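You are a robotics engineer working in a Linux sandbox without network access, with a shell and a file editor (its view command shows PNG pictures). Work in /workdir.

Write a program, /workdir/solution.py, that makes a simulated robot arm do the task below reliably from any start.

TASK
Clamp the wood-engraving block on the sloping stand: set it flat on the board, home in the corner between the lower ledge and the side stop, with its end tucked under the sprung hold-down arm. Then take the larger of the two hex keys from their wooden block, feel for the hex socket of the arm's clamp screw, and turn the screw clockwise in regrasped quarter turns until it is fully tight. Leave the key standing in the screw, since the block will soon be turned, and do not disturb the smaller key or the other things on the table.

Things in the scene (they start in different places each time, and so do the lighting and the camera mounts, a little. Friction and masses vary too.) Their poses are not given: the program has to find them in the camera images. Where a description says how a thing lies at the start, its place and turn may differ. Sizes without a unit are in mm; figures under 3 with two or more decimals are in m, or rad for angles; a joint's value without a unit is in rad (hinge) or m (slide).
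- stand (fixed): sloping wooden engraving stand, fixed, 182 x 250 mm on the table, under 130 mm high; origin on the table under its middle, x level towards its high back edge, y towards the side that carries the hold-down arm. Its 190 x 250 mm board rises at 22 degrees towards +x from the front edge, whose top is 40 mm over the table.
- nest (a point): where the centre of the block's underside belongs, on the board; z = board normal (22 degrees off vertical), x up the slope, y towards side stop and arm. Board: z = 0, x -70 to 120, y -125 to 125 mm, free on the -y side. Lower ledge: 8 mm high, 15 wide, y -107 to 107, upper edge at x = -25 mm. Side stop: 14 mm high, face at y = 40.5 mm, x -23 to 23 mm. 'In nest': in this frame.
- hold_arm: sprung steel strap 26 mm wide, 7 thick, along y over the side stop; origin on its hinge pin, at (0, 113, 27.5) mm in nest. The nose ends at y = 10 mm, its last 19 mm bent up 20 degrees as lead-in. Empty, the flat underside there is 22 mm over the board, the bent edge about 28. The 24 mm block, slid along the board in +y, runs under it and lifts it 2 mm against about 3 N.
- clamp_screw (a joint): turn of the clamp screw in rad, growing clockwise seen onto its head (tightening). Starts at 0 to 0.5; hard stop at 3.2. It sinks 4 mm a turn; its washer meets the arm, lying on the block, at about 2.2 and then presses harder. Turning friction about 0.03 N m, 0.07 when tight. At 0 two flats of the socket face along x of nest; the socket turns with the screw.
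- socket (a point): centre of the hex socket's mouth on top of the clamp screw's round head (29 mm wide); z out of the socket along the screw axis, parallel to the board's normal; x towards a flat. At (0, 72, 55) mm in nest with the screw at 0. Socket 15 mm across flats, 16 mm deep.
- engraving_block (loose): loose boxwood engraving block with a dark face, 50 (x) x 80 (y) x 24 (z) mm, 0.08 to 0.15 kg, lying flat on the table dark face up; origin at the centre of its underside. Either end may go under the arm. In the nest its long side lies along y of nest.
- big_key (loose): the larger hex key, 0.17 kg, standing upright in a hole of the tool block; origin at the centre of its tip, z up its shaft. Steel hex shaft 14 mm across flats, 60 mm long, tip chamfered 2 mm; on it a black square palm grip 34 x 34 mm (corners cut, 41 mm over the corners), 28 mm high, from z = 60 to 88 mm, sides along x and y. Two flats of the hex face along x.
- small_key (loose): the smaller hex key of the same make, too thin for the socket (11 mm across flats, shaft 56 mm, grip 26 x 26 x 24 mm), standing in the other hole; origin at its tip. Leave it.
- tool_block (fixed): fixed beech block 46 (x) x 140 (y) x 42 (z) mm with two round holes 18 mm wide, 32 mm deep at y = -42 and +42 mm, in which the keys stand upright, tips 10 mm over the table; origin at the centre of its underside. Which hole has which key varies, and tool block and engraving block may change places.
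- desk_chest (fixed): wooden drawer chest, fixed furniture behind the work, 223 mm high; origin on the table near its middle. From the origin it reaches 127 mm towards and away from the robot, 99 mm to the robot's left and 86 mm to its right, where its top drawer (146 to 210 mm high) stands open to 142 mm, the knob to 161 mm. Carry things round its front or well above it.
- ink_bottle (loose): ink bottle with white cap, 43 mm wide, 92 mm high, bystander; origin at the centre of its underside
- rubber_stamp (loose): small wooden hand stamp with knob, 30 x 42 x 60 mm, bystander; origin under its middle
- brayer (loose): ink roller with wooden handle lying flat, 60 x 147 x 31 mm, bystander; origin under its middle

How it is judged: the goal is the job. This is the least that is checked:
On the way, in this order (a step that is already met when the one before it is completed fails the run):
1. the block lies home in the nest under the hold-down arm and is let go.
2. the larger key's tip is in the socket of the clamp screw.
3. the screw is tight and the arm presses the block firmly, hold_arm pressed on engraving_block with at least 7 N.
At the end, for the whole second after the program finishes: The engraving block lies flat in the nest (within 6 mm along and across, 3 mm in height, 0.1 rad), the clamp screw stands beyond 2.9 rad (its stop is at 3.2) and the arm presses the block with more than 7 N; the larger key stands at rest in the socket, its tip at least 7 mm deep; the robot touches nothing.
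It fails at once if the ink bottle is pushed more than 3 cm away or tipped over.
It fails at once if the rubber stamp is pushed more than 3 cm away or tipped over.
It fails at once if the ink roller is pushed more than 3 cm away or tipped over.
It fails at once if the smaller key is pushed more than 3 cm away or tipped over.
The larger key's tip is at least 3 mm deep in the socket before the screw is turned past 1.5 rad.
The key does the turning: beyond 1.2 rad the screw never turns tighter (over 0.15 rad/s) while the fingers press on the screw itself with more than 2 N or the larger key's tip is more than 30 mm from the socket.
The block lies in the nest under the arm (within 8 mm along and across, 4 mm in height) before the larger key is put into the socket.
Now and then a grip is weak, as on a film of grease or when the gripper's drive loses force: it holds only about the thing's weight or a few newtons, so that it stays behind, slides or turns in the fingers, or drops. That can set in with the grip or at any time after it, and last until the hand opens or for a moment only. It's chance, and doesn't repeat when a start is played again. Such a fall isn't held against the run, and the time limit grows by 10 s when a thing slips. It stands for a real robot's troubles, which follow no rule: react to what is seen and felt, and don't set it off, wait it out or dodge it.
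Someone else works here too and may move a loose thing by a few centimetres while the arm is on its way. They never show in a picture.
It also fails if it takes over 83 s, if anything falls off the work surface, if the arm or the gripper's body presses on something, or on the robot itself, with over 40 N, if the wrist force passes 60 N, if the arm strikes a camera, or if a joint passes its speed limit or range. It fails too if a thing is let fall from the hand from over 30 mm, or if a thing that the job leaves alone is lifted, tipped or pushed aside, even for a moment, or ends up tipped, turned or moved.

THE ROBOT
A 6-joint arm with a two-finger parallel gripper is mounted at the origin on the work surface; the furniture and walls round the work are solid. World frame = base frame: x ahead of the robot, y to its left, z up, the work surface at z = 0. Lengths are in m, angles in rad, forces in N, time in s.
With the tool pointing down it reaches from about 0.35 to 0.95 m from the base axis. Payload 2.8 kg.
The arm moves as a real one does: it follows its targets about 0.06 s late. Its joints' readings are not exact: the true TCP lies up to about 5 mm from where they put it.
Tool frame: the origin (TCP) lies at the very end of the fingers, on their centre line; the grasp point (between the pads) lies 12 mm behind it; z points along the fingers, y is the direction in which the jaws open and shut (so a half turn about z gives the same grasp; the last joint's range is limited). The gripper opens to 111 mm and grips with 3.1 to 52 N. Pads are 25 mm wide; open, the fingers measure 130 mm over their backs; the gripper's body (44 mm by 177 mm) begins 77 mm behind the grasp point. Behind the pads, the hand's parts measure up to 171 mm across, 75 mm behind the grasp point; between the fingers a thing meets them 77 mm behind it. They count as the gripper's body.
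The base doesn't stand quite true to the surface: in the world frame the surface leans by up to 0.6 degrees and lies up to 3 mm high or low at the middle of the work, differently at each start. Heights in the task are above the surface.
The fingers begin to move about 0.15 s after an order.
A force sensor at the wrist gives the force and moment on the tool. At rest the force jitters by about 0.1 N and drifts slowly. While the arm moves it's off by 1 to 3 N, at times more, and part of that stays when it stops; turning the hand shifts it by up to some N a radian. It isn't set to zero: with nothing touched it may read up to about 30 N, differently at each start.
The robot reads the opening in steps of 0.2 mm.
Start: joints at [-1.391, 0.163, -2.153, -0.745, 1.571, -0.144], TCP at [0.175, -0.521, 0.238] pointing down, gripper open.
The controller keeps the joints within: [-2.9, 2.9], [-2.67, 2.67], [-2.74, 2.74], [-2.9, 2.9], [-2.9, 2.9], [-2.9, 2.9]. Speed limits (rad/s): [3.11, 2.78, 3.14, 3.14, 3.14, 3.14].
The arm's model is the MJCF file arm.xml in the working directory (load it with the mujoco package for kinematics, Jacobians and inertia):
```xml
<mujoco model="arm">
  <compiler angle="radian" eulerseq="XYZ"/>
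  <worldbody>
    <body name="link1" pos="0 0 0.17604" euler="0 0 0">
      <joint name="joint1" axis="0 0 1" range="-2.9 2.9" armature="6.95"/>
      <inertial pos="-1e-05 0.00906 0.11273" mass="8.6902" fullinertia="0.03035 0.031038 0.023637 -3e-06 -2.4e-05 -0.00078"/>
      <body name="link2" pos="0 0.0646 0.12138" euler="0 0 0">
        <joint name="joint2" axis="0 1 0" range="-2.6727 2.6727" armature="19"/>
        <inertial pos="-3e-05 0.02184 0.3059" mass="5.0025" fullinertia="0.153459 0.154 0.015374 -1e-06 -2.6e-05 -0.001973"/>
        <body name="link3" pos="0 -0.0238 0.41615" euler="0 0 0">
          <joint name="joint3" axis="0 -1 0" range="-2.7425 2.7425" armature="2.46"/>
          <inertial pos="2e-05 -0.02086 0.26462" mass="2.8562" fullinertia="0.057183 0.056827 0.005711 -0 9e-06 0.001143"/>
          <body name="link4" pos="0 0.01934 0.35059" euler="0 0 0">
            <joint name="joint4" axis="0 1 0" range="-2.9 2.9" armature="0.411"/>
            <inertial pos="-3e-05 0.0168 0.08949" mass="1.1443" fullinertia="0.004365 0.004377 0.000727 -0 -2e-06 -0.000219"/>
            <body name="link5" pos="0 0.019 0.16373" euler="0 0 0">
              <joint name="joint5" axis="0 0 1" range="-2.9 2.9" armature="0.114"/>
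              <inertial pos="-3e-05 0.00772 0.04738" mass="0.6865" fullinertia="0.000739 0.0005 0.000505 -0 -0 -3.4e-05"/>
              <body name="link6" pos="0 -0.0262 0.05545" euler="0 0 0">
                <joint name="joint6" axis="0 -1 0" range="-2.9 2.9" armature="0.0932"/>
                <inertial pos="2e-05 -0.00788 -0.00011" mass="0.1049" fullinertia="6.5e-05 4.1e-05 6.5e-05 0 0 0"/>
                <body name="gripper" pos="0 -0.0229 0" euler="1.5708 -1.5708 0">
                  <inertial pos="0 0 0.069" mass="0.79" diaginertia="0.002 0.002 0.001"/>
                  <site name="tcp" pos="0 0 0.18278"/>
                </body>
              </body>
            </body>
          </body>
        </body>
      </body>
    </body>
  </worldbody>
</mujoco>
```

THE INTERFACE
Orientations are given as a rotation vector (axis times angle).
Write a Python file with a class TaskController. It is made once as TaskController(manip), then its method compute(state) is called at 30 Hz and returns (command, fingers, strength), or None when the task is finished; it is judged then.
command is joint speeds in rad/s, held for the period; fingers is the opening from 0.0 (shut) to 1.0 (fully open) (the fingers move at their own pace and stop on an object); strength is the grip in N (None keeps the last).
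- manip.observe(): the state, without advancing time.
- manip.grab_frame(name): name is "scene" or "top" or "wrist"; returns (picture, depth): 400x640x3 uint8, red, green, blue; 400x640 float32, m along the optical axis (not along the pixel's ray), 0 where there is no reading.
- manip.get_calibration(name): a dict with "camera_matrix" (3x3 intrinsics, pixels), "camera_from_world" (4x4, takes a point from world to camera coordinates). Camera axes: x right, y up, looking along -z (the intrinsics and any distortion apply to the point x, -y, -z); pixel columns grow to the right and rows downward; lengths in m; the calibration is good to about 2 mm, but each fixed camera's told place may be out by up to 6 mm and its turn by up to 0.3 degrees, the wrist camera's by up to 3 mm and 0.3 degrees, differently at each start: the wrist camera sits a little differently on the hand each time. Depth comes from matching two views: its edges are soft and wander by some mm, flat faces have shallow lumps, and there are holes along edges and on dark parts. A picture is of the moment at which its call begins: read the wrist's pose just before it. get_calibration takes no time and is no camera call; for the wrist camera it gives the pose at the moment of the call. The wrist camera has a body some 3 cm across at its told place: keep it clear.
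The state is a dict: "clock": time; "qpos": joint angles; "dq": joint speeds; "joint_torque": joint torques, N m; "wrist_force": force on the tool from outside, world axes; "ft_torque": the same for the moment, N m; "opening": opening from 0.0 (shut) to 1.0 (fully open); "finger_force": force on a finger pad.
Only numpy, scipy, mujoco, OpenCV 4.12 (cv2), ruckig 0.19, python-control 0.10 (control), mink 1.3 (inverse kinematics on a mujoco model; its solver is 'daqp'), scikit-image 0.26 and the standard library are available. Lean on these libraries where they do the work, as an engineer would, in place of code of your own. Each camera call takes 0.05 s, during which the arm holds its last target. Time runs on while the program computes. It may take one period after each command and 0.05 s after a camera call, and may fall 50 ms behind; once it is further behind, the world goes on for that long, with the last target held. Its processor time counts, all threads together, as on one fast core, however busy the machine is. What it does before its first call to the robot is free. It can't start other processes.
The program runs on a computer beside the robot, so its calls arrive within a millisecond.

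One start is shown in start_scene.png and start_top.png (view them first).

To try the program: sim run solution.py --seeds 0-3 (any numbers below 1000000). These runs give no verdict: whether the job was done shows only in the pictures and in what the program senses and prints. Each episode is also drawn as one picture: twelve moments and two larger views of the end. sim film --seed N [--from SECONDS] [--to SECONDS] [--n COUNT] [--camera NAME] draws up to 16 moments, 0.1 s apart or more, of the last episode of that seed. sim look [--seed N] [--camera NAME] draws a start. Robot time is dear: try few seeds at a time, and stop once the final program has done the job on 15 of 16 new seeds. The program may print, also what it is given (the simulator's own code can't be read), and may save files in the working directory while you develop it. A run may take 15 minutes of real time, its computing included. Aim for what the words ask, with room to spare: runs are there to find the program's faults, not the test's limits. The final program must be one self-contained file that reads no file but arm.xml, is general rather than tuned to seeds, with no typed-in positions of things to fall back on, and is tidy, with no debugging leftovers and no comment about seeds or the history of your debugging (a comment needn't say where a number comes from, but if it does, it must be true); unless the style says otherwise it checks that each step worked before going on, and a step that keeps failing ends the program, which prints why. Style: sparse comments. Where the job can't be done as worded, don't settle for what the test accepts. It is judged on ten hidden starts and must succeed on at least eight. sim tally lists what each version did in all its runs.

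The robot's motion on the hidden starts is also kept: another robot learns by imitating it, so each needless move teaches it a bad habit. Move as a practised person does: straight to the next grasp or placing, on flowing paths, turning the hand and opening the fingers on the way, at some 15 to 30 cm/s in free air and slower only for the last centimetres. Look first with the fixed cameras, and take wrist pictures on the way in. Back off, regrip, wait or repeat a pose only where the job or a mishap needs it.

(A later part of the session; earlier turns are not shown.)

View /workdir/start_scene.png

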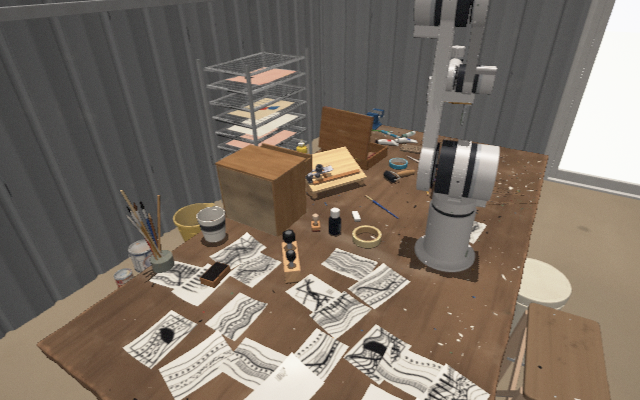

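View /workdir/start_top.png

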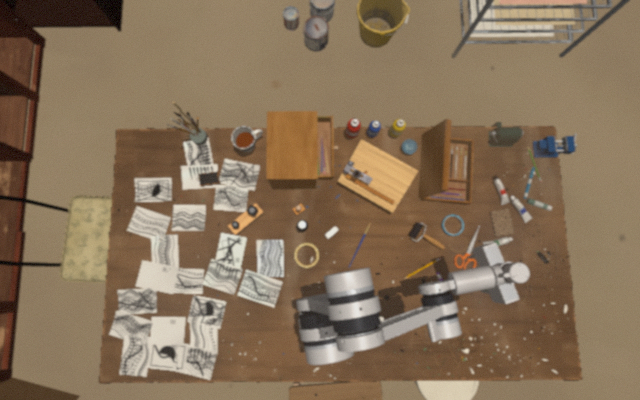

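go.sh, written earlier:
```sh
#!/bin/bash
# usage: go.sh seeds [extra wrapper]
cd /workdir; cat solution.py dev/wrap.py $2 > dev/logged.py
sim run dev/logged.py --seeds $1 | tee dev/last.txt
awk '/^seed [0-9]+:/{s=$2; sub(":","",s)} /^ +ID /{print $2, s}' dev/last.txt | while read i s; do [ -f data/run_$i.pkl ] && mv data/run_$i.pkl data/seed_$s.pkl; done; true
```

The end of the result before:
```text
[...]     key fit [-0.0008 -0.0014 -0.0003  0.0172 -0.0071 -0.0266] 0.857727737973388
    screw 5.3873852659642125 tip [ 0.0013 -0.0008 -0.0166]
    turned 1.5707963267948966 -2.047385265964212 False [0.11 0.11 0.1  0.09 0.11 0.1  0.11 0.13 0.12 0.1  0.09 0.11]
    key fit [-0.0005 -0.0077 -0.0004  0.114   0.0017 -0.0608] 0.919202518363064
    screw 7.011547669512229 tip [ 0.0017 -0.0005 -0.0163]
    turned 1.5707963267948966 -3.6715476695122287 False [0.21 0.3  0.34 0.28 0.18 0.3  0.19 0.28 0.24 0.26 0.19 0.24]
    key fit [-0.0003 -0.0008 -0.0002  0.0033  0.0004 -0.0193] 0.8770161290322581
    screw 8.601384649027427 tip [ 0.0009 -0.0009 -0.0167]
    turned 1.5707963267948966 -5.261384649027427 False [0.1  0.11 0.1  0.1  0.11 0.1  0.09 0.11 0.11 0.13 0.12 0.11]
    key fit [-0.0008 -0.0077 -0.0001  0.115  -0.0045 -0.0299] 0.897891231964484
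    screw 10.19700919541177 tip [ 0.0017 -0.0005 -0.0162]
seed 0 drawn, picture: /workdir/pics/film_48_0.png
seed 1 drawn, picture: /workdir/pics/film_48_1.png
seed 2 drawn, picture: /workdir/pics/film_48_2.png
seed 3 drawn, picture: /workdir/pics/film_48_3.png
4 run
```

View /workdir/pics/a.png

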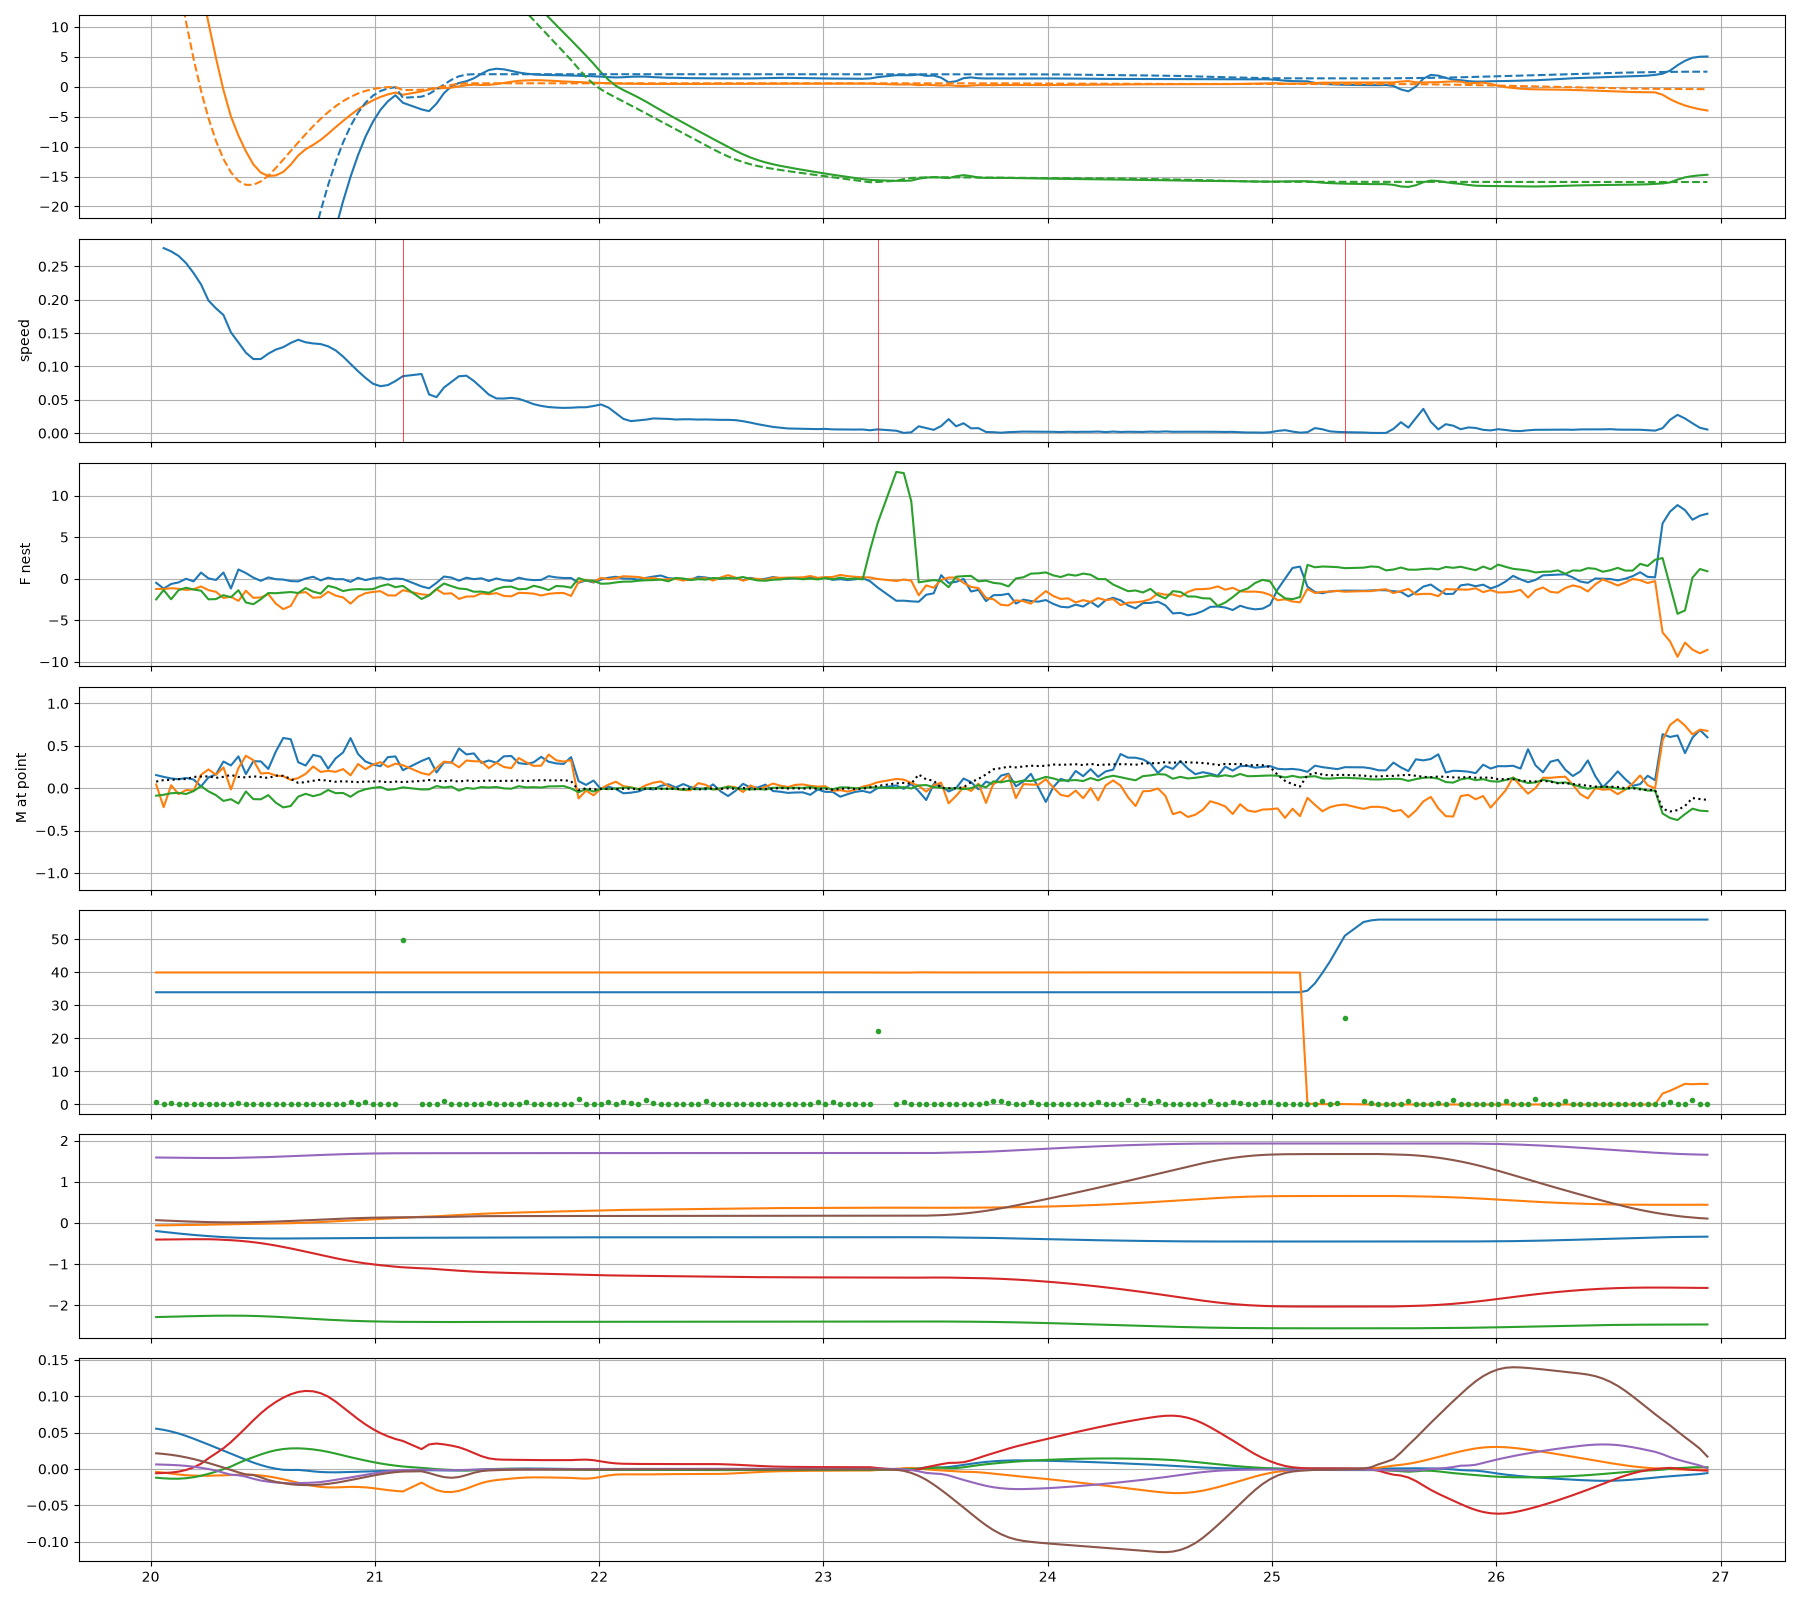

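```bash
cd /workdir; cat > dev/t7.py <<'E'
import os,sys; os.chdir('/workdir'); sys.path.insert(0,'dev')
from t3 import *
import matplotlib; matplotlib.use('Agg'); import matplotlib.pyplot as plt
np.set_printoptions(precision=3,suppress=True,linewidth=200)
seeds=sys.argv[1:]
f,a=plt.subplots(len(seeds)+2,1,figsize=(20,16))
ims=[]
for k,s in enumerate(seeds):
    d,V=load(s); N=Frame(*d['nest']); L=[l for l in d['log'] if 'tighten' in l['where'] and l['clock']<45]
    g=lambda k:np.array([l[k] for l in L]); t=g('clock')
    F=g('wrist_force')-g('zero')[:,:3]; M=g('ft_torque')-g('zero')[:,3:]
    S=np.array([Frame(*l['hand']).out([0,0,-.183]) for l in L]); P=N.out([0,.072,.055])
    a[k].plot(t,(M+np.cross(S-P,F))@N.R[:,2],'.-'); a[k].plot(t,g('now')[:,5]*.2); a[k].plot(t,F@N.R*.02,lw=.5); a[k].plot(t,g('opening')); a[k].grid()
    r=[]
    for v in V[7:]:
        if k<2:
            f0=N.moved(0.001,.073,.054); r.append(rgb(v,f0,.025,.00025))
    if r: a[len(seeds)+k].imshow((np.hstack(r)[...,::-1]/255.)**.6)
plt.tight_layout(); plt.savefig('pics/a.png')
E
python dev/t7.py 0 2 3
```

View /workdir/pics/a.png

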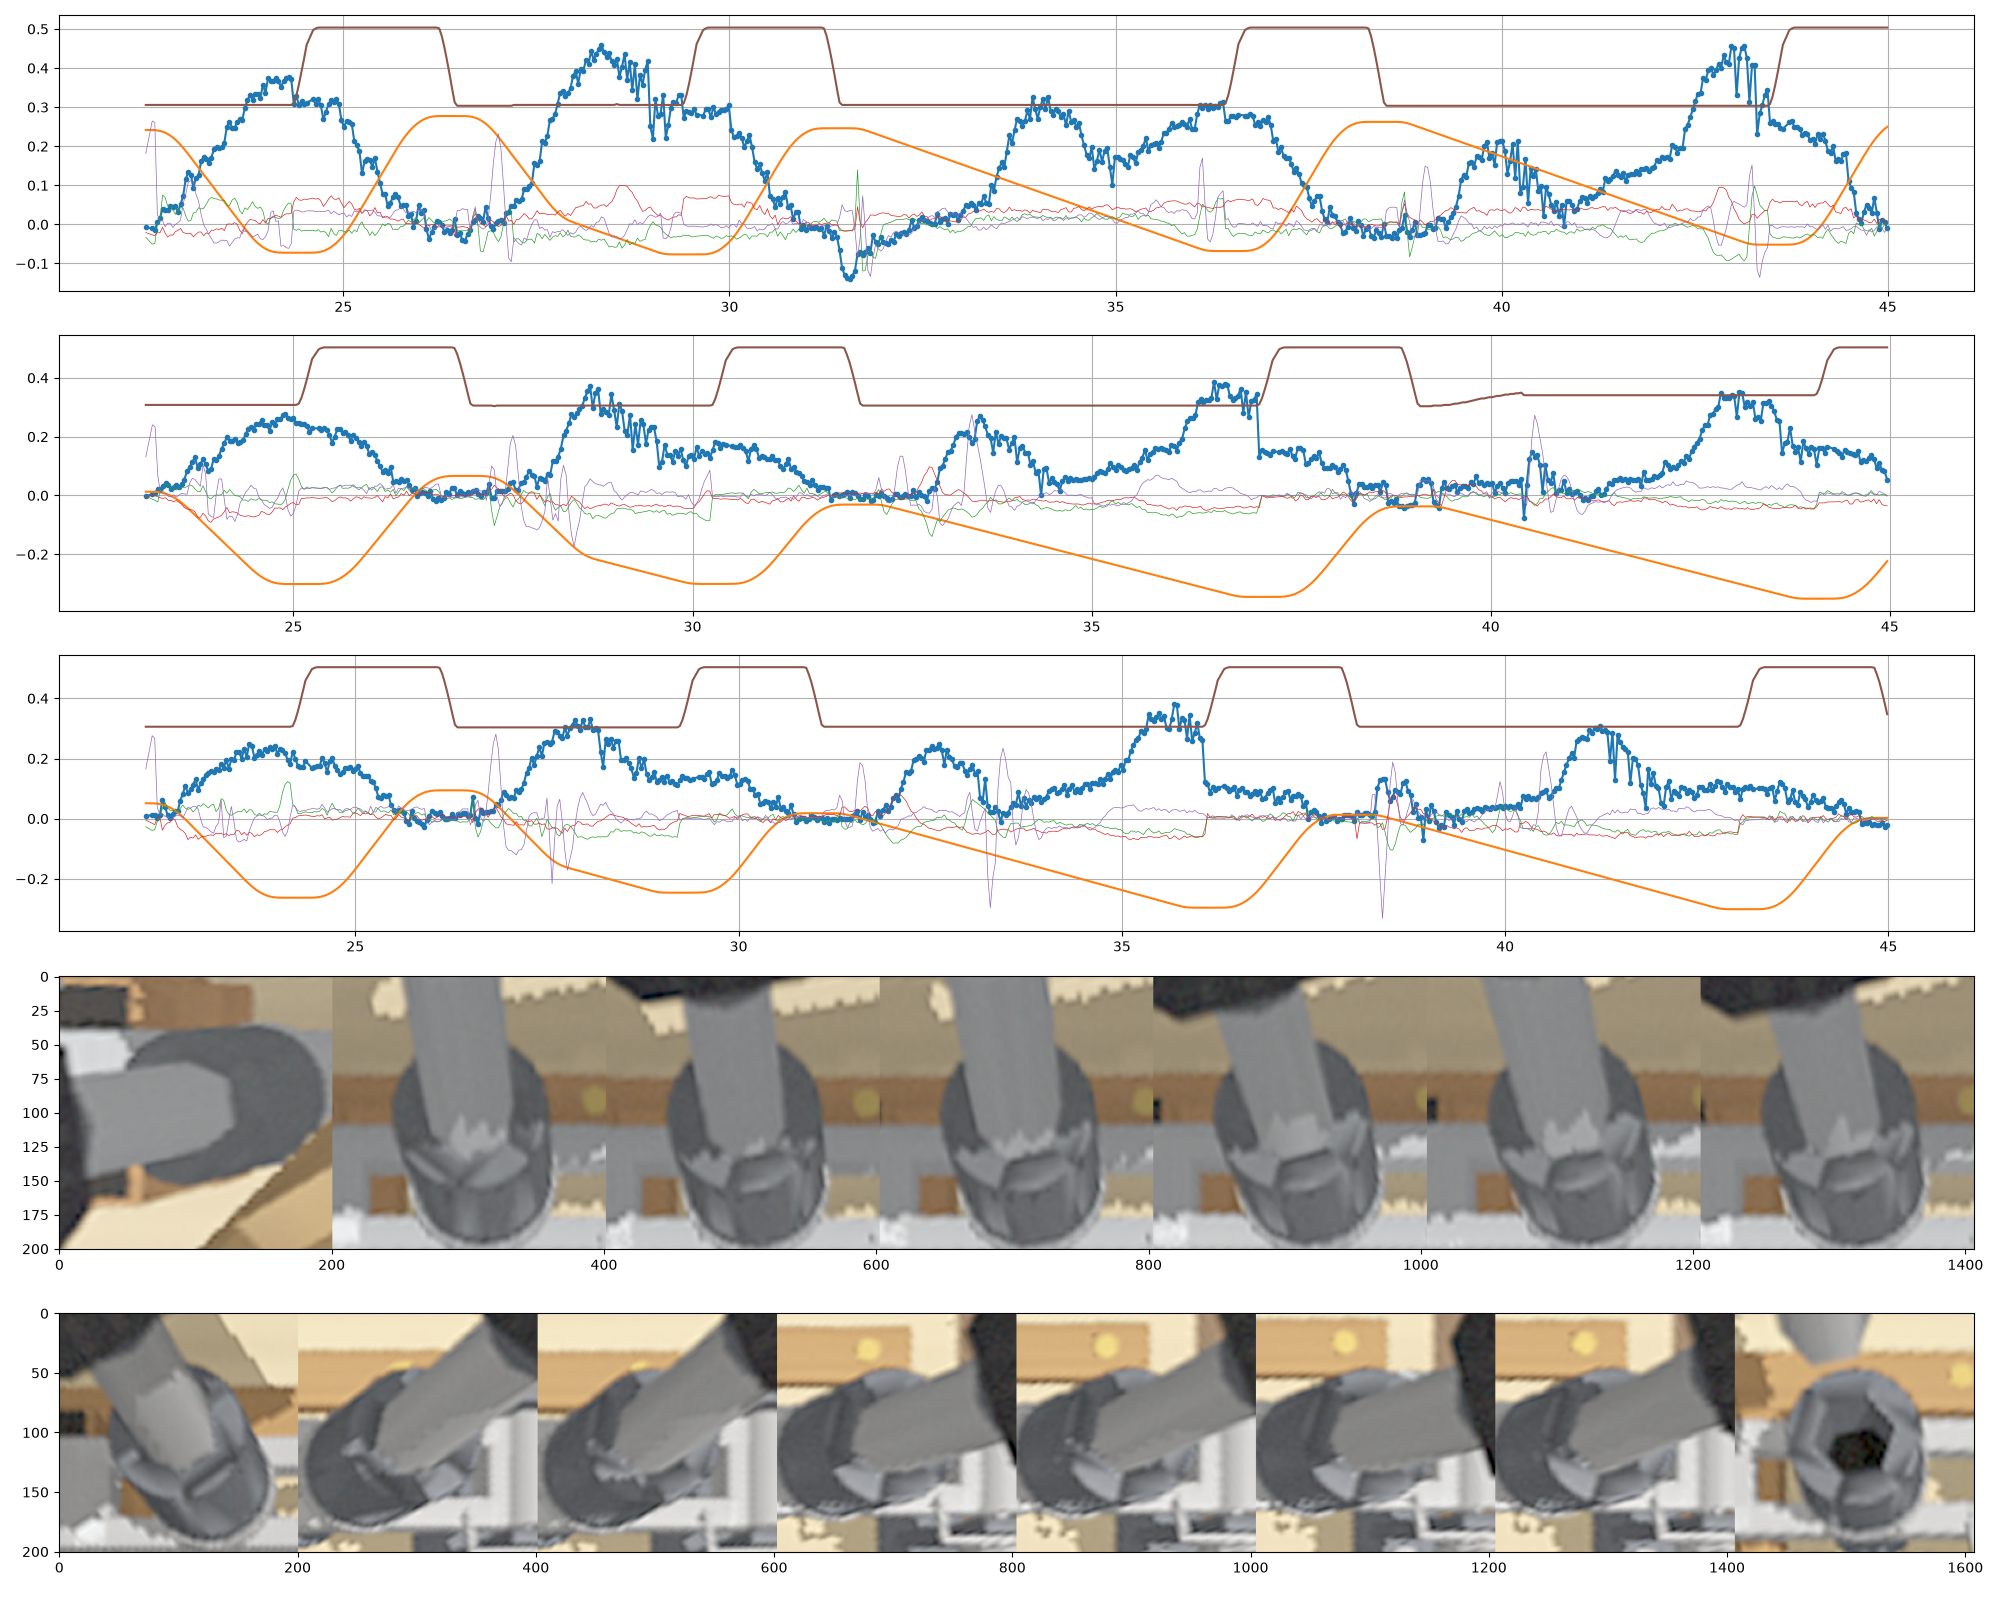

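```bash
cd /workdir; cat > dev/t8.py <<'E'
import os,sys; os.chdir('/workdir'); sys.path.insert(0,'dev')
from t3 import *
import matplotlib; matplotlib.use('Agg'); import matplotlib.pyplot as plt
np.set_printoptions(precision=3,suppress=True,linewidth=200)
starts={0:[.376,1.77,3.498,4.988,6.534],2:[.4,1.703,3.76,5.363],3:[.483,1.839,3.79,5.387,7.01]}
f,a=plt.subplots(3,1,figsize=(20,16))
def design(R):
    A=np.zeros((len(R),6,15)); A[:,:3,:3]=R; A[:,3:,3:6]=R
    A[:,3:,6:9]=np.cross(R,[0,0,1],axisa=1,axisc=1); A[:,:,9:]=np.eye(6); return A
for k,s in enumerate(starts):
    d,V=load(s); N=Frame(*d['nest']); L=d['log']
    g=lambda k:np.array([l[k] for l in L]); t=g('clock'); W=np.c_[g('wrist_force'),g('ft_torque')]; R=np.array([l['hand'][1] for l in L])
    free=np.array([l['where'].endswith('follow') and ('take_' in l['where']) for l in L])
    A=design(R); c=np.linalg.lstsq(A[free].reshape(-1,15),W[free].ravel(),rcond=None)[0]; W=W-A@c; print(c,W[free].std(0))
    S=np.array([Frame(*l['hand']).out([0,0,-.183]) for l in L]); P=N.out([0,.072,.055])
    T=(W[:,3:]+np.cross(S-P,W[:,:3]))@N.R[:,2]
    yaw=np.unwrap([Frame(0,r@DOWN@rot(y=-.25)).yaw for r in R])
    on=np.array([l['where']=='run/tighten/tick' for l in L]); idx=np.flatnonzero(on); seg=np.split(idx,np.flatnonzero(np.diff(idx)>1)+1)
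    for i,st in zip(seg,starts[s]):
        a[k].plot(st+yaw[i[0]]-yaw[i],T[i],'.-'); j=np.arange(i[-1]+12,i[-1]+60); a[k].plot(st+yaw[i[0]]-yaw[j],T[j],'k',lw=.5)
    for n in range(5): a[k].axvline(3.2+n*SIXTH,c='r')
    a[k].grid(); a[k].set_xticks(np.arange(0,8,.25))
plt.tight_layout(); plt.savefig('pics/a.png')
E
python dev/t8.py
```

View /workdir/pics/a.png

```text
[0. 0. 0. 0. 0. 0. 0. 0. 0. 0. 0. 0. 0. 0. 0.] [nan nan nan nan nan nan]
[0. 0. 0. 0. 0. 0. 0. 0. 0. 0. 0. 0. 0. 0. 0.] [nan nan nan nan nan nan]
[0. 0. 0. 0. 0. 0. 0. 0. 0. 0. 0. 0. 0. 0. 0.] [nan nan nan nan nan nan]
numpy/_core/_methods.py:222: RuntimeWarning: Degrees of freedom <= 0 for slice
  ret = _var(a, axis=axis, dtype=dtype, out=out, ddof=ddof,
numpy/_core/_methods.py:180: RuntimeWarning: invalid value encountered in divide
  arrmean = um.true_divide(arrmean, div, out=arrmean,
numpy/_core/_methods.py:211: RuntimeWarning: invalid value encountered in divide
  ret = um.true_divide(
```

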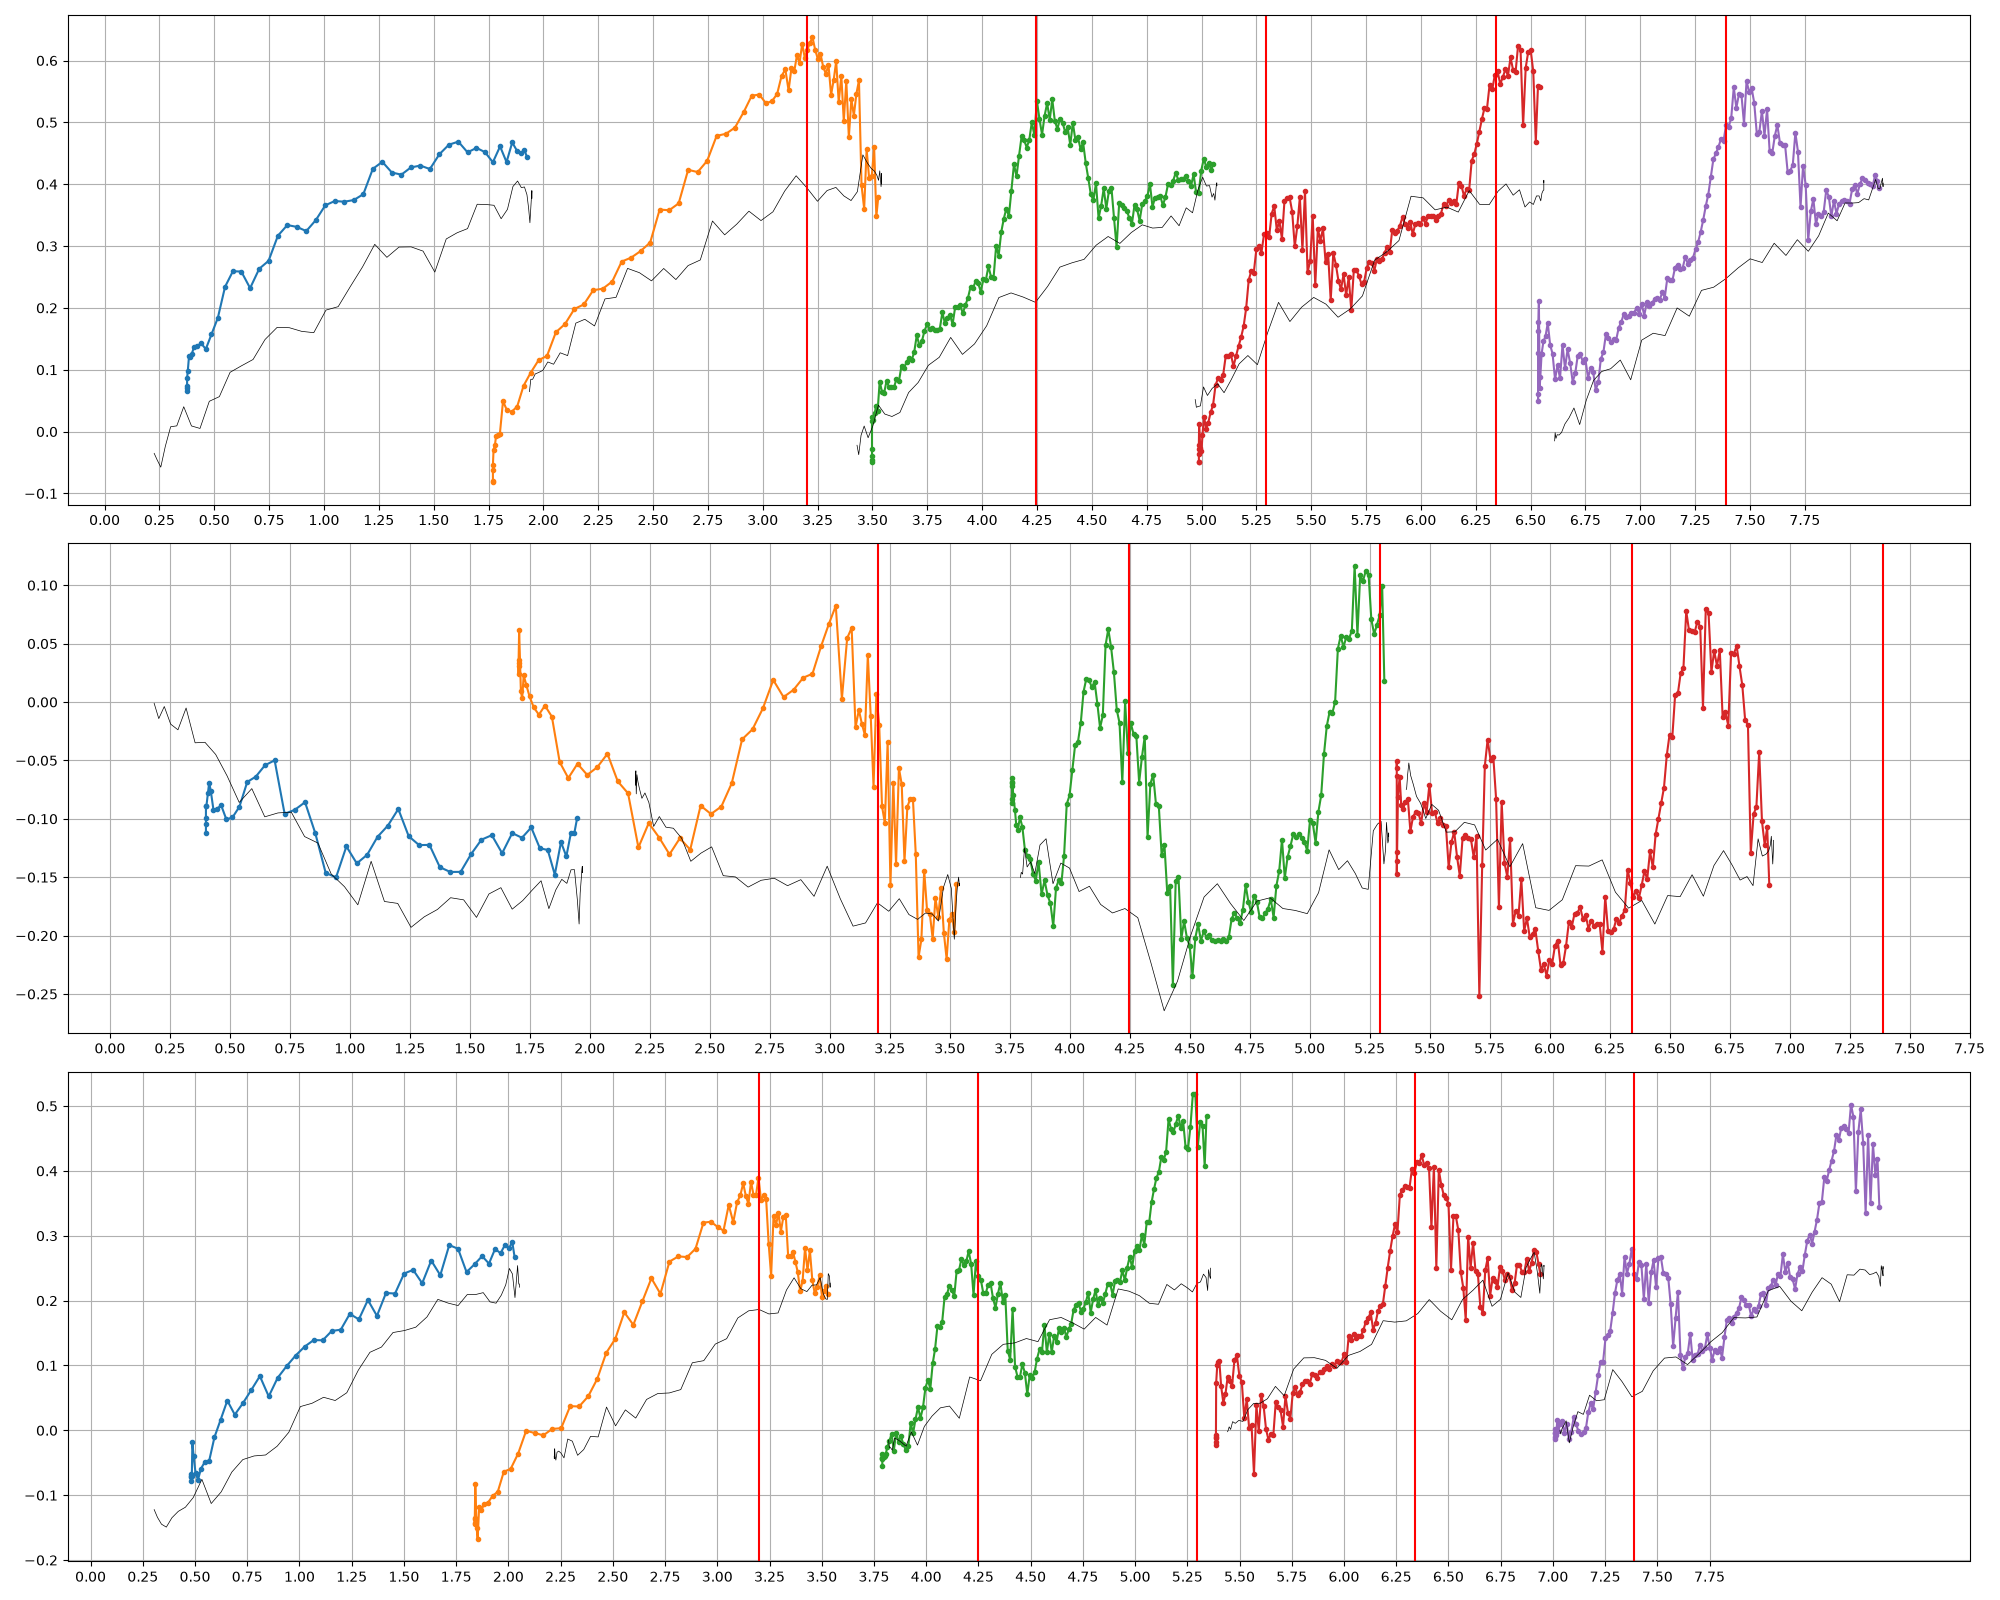

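```bash
cd /workdir; cat > dev/t9.py <<'E'
import os,sys; os.chdir('/workdir'); sys.path.insert(0,'dev')
from t3 import *
np.set_printoptions(precision=4,suppress=True,linewidth=200)
rows=[]
for s in (2,3):
    d,V=load(s); N=Frame(*d['nest']); r=[]
    for v in (V[4],V[6],V[-1]):
        f=see_socket(v,N.moved(0,.072,.054),.006); print(s,v.w['t'],N.into(f.p),(N.yaw-f.yaw)%SIXTH)
        f0=Frame(f.p,N.R)
        r+=[g(v,f0,.0195,.00013) for g in (rgb,hm)]
        p=v.points(N,(-.008,.012,.02),(.008,.06,.06)); print('   arm',[round(1e3*np.median(p[abs(p[:,1]-y)<.002,2]),2) for y in (.015,.033,.04)], 'block',np.median(v.points(N,(-.02,-.03,.02),(.02,0,.03))[:,2]))
    rows.append(np.hstack(r))
cv2.imwrite('pics/a.png',np.vstack(rows))
E
python dev/t9.py
```

View /workdir/pics/a.png

```text
2 13.8333 [-0.      0.072   0.0551] 0.4009388006824425
   arm [np.float64(33.17), np.float64(30.9), np.float64(30.97)] block 0.02417655234963939
2 21.0 [0.0019 0.0732 0.055 ] 0.435024374753895
   arm [np.float64(32.96), np.float64(30.57), np.float64(30.75)] block 0.024090323679980014
2 60.9667 [0.002  0.073  0.0535] 0.818541694703959
   arm [np.float64(33.3), np.float64(31.1), np.float64(31.17)] block 0.02430559820567335
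3 12.75 [-0.      0.072   0.0552] 0.4720061854372911
   arm [np.float64(33.22), np.float64(30.98), np.float64(31.1)] block 0.02421746652830767
3 20.1167 [0.0014 0.0734 0.055 ] 0.5146480394169078
   arm [np.float64(32.74), np.float64(30.72), np.float64(30.88)] block 0.023628012587799868
3 59.95 [0.002  0.073  0.0536] 0.7614616026001197
   arm [np.float64(33.06), np.float64(30.71), np.float64(31.08)] block 0.023864509359145164
```

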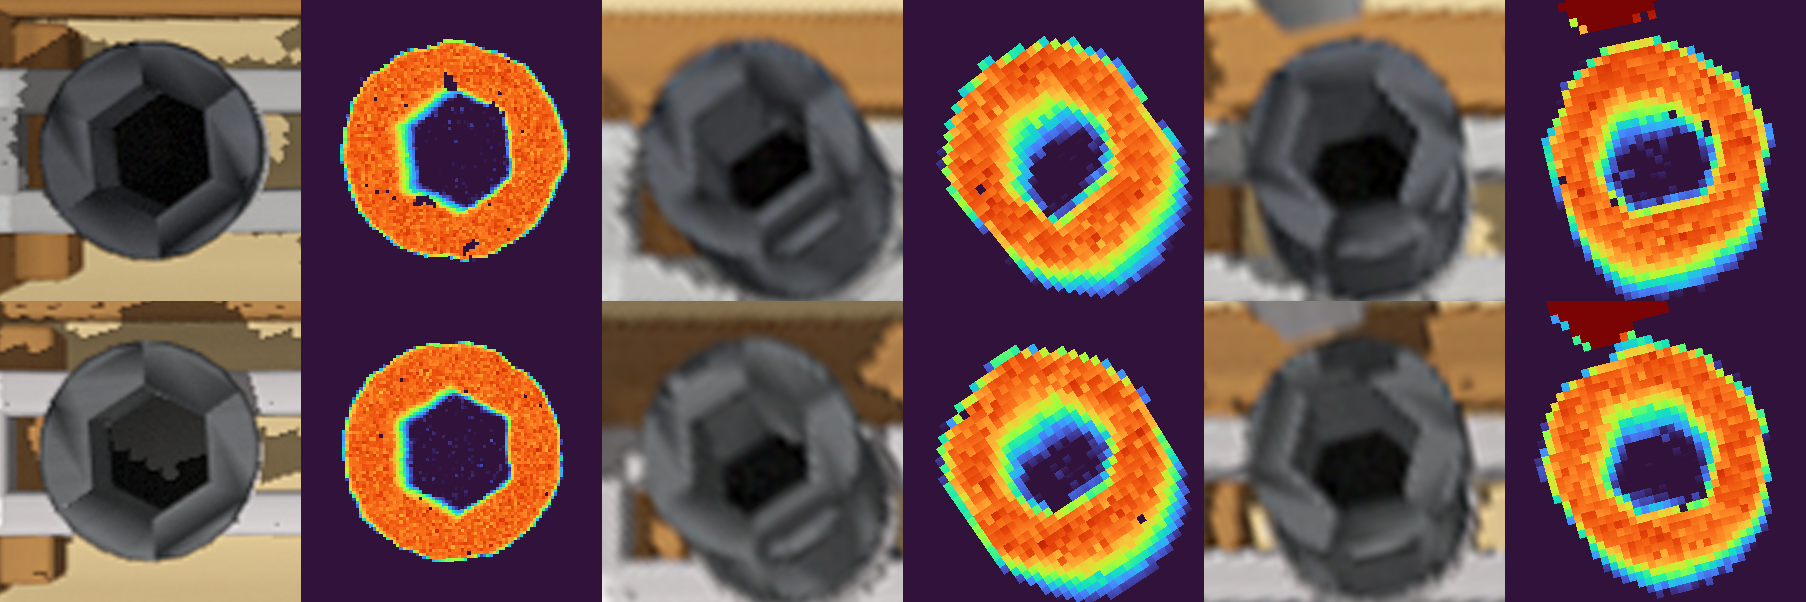

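```bash
cd /workdir; cat > dev/exp1.py <<'E'

_Logged = TaskController
class TaskController(_Logged):
    PLAN=[(1,0,1.3,QUARTER),(1,0,1.3,1.2),(15,0,.7,1.2),(30,0,.7,1.2),(1,.05,.7,1.2),(1,.09,.7,1.2),(1,.13,.7,1.2),(1,0,.7,1.2)]
    def tighten(self, mouth):
        m=self.motion; home=m.goal[5]
        for push,tilt,speed,angle in self.PLAN:
            start=m.goal[5]
            self.twist(angle,speed)
            axis=mouth.R@rot(y=tilt)[:,2]
            m.amend(np.r_[mouth.out([-.0003-tilt*.007,-.0004,0])[:2]-mouth.R[:2,2]*.016,m.goal[2],tilt_to(axis),m.goal[5:]])
            T=[];F=[]
            while m.remaining>0.1:
                f=self.force@mouth.R
                m.drift[:3]=mouth.R@np.r_[0.0008*(f[:2]-np.clip(f[:2],-2.5,2.5)),np.clip(0.0003*(f[2]-push),-.005,.005)]
                yield from self.tick()
            m.drift[:]=0
            m.amend(np.r_[m.goal[:3]+mouth.R[:,2]*push*.00012,tilt_to(mouth.R[:,2]),m.goal[5:]])
            yield from self.follow(0.1,100)
            yield from self.release(REGRASP_GAP)
            view=self.look(); guess=self.held_guess(view,m.goal[6]); key=fit_key(view,guess,0.022)
            print('START',self.screw)
            self.screw+=start-m.goal[5]-wrap(key.yaw-guess.yaw)
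            print(push,tilt,"screw",self.screw,"tip",mouth.into(key.p))
            k=round(wrap(home-key.yaw)/QUARTER)
            m.then(pose(key.moved(turn=k*QUARTER),m.goal[6]),0.3)
            yield from self.follow(0.1)
            self.tare()
            yield from self.grip(KEY_WIDTH,50.)
        m.then(m.goal+np.r_[mouth.R[:,2]*0.06,0,0,0,0],0.05)
        yield from self.follow(0,50)
        f=see_socket(self.look(),mouth,.006); print('FINAL',mouth.into(f.p),(mouth.yaw-f.yaw)%SIXTH+2*SIXTH)
E
dev/go.sh 3-3 dev/exp1.py | grep -v "key fit"; cat > dev/t8.py <<'E'
import os,sys,re; os.chdir('/workdir'); sys.path.insert(0,'dev')
from t3 import *
import matplotlib; matplotlib.use('Agg'); import matplotlib.pyplot as plt
np.set_printoptions(precision=3,suppress=True,linewidth=200)
s=sys.argv[1]; txt=open('dev/last.txt').read().split(f'seed {s}:')[1].split('\nseed ')[0]
starts=[float(x) for x in re.findall(r'START ([\d.]+)',txt)]
f,a=plt.subplots(4,1,figsize=(20,16),sharex=True)
def design(R):
    A=np.zeros((len(R),6,15)); A[:,:3,:3]=R; A[:,3:,3:6]=R
    A[:,3:,6:9]=np.cross(R,[0,0,1],axisa=1,axisc=1); A[:,:,9:]=np.eye(6); return A
d,V=load(s); N=Frame(*d['nest']); L=d['log']
g=lambda k:np.array([l[k] for l in L]); t=g('clock'); W=np.c_[g('wrist_force'),g('ft_torque')]; R=np.array([l['hand'][1] for l in L])
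free=g('finger_force')<.01
A=design(R); c=np.linalg.lstsq(A[free].reshape(-1,15),W[free].ravel(),rcond=None)[0]; W=W-A@c; print(c,W[free].std(0))
S=np.array([Frame(*l['hand']).out([0,0,-.183]) for l in L]); P=N.out([0.001,.073,.047])
T=(W[:,3:]+np.cross(S-P,W[:,:3]))@N.R; F=W[:,:3]@N.R
yaw=np.unwrap([Frame(0,r@DOWN@rot(y=-.25)).yaw for r in R])
on=np.array([l['where'].endswith(('tighten/tick','turn_key/tick')) for l in L]); idx=np.flatnonzero(on); seg=np.split(idx,np.flatnonzero(np.diff(idx)>1)+1)
for i,st in zip(seg,starts):
    x=st+yaw[i[0]]-yaw[i]; a[0].plot(x,T[i,2],'.-'); j=np.arange(i[-1]+22,min(i[-1]+60,len(t))); a[0].plot(st+yaw[i[0]]-yaw[j],T[j,2],'k',lw=.5)
    a[1].set_prop_cycle(None); a[1].plot(x,F[i]); a[2].set_prop_cycle(None); a[2].plot(x,T[i,:2]); a[3].plot(x,g('opening')[i]*111)
for n in range(int((starts[-1]-1.5)/SIXTH)): a[0].axvline(3.34+n*SIXTH,c='r')
for x in a: x.grid()
plt.tight_layout(); plt.savefig('pics/a.png')
E
python dev/t8.py 3
```

View /workdir/pics/a.png

```text
seed 3: ran (61.3 s, 0.2 s of it while the program computed)
  peaks (forces smoothed over 0.04 s; joint_speed as a share of its limit): {'wrist_N': 45.24, 'joint_speed': 0.65}; upsets: ['engraving_block was moved 25 mm at 3.5 s']
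  printed:
    ID 37738
    chest [0.6374 0.094  0.    ] [0.6374 0.094  0.    ]
    chest [0.6374 0.094  0.    ] nest [ 0.4855 -0.2239  0.0651] -0.2856293639270085
    block in nest [0.0002 0.     0.024 ] -0.007449715536874013 0.2820386869608695 screw 0.4714575664505051
    key error 0.24443491
    key yaw to tool block -0.21106447581428278 [ 0.0031  0.0098 -0.0007  0.0143 -0.011  -0.2111  0.    ]
    turn 0.5757399847460927 0.019712950308117642 [ 9.  6.  4.  4.  9. 16. 26. 36. 45. 52. 57. 51. 53. 51. 45. 37. 30. 24.
     19. 17. 16.]
    socket shift [0.0014 0.0014 0.0003] 0.0742959864390682
    flats [0.3454 0.6775]
    flats 0.0 0.0
    inserted [-0.0004 -0.0003 -0.0157] -1.6653345369377348e-16
    tip [-0.0006 -0.0001 -0.0157]
    START 0.4538780671764996
    1 0 screw 1.8158054089921056 tip [ 0.0014 -0.0013 -0.0159]
    START 1.8158054089921056
    1 0 screw 2.7122169166692185 tip [ 0.0011 -0.0006 -0.0163]
    START 2.7122169166692185
    15 0 screw 3.8741484122494203 tip [ 0.002  -0.001  -0.0161]
    START 3.8741484122494203
    30 0 screw 4.925763472726795 tip [ 0.0013 -0.0013 -0.0164]
    START 4.925763472726795
    1 0.05 screw 5.953664222064444 tip [ 0.0012 -0.0008 -0.0164]
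    START 5.953664222064444
    1 0.09 screw 7.0131861262620045 tip [ 0.0008 -0.0006 -0.0165]
    START 7.0131861262620045
    1 0.13 screw 8.15366677435435 tip [ 0.0014 -0.0009 -0.0163]
    START 8.15366677435435
    1 0 screw 9.184377966665991 tip [ 0.0014 -0.001  -0.0164]
    FINAL [-0.0007 -0.0005 -0.0016] 2.9730602828556343
seed 3 drawn, picture: /workdir/pics/film_49_3.png
1 run
[-0.233 -0.465  0.005  0.051 -0.031 -0.018  0.032  0.048 -0.684  3.45  -0.532  0.231  0.003 -0.044 -0.014] [0.438 0.414 0.436 0.014 0.014 0.014]
```

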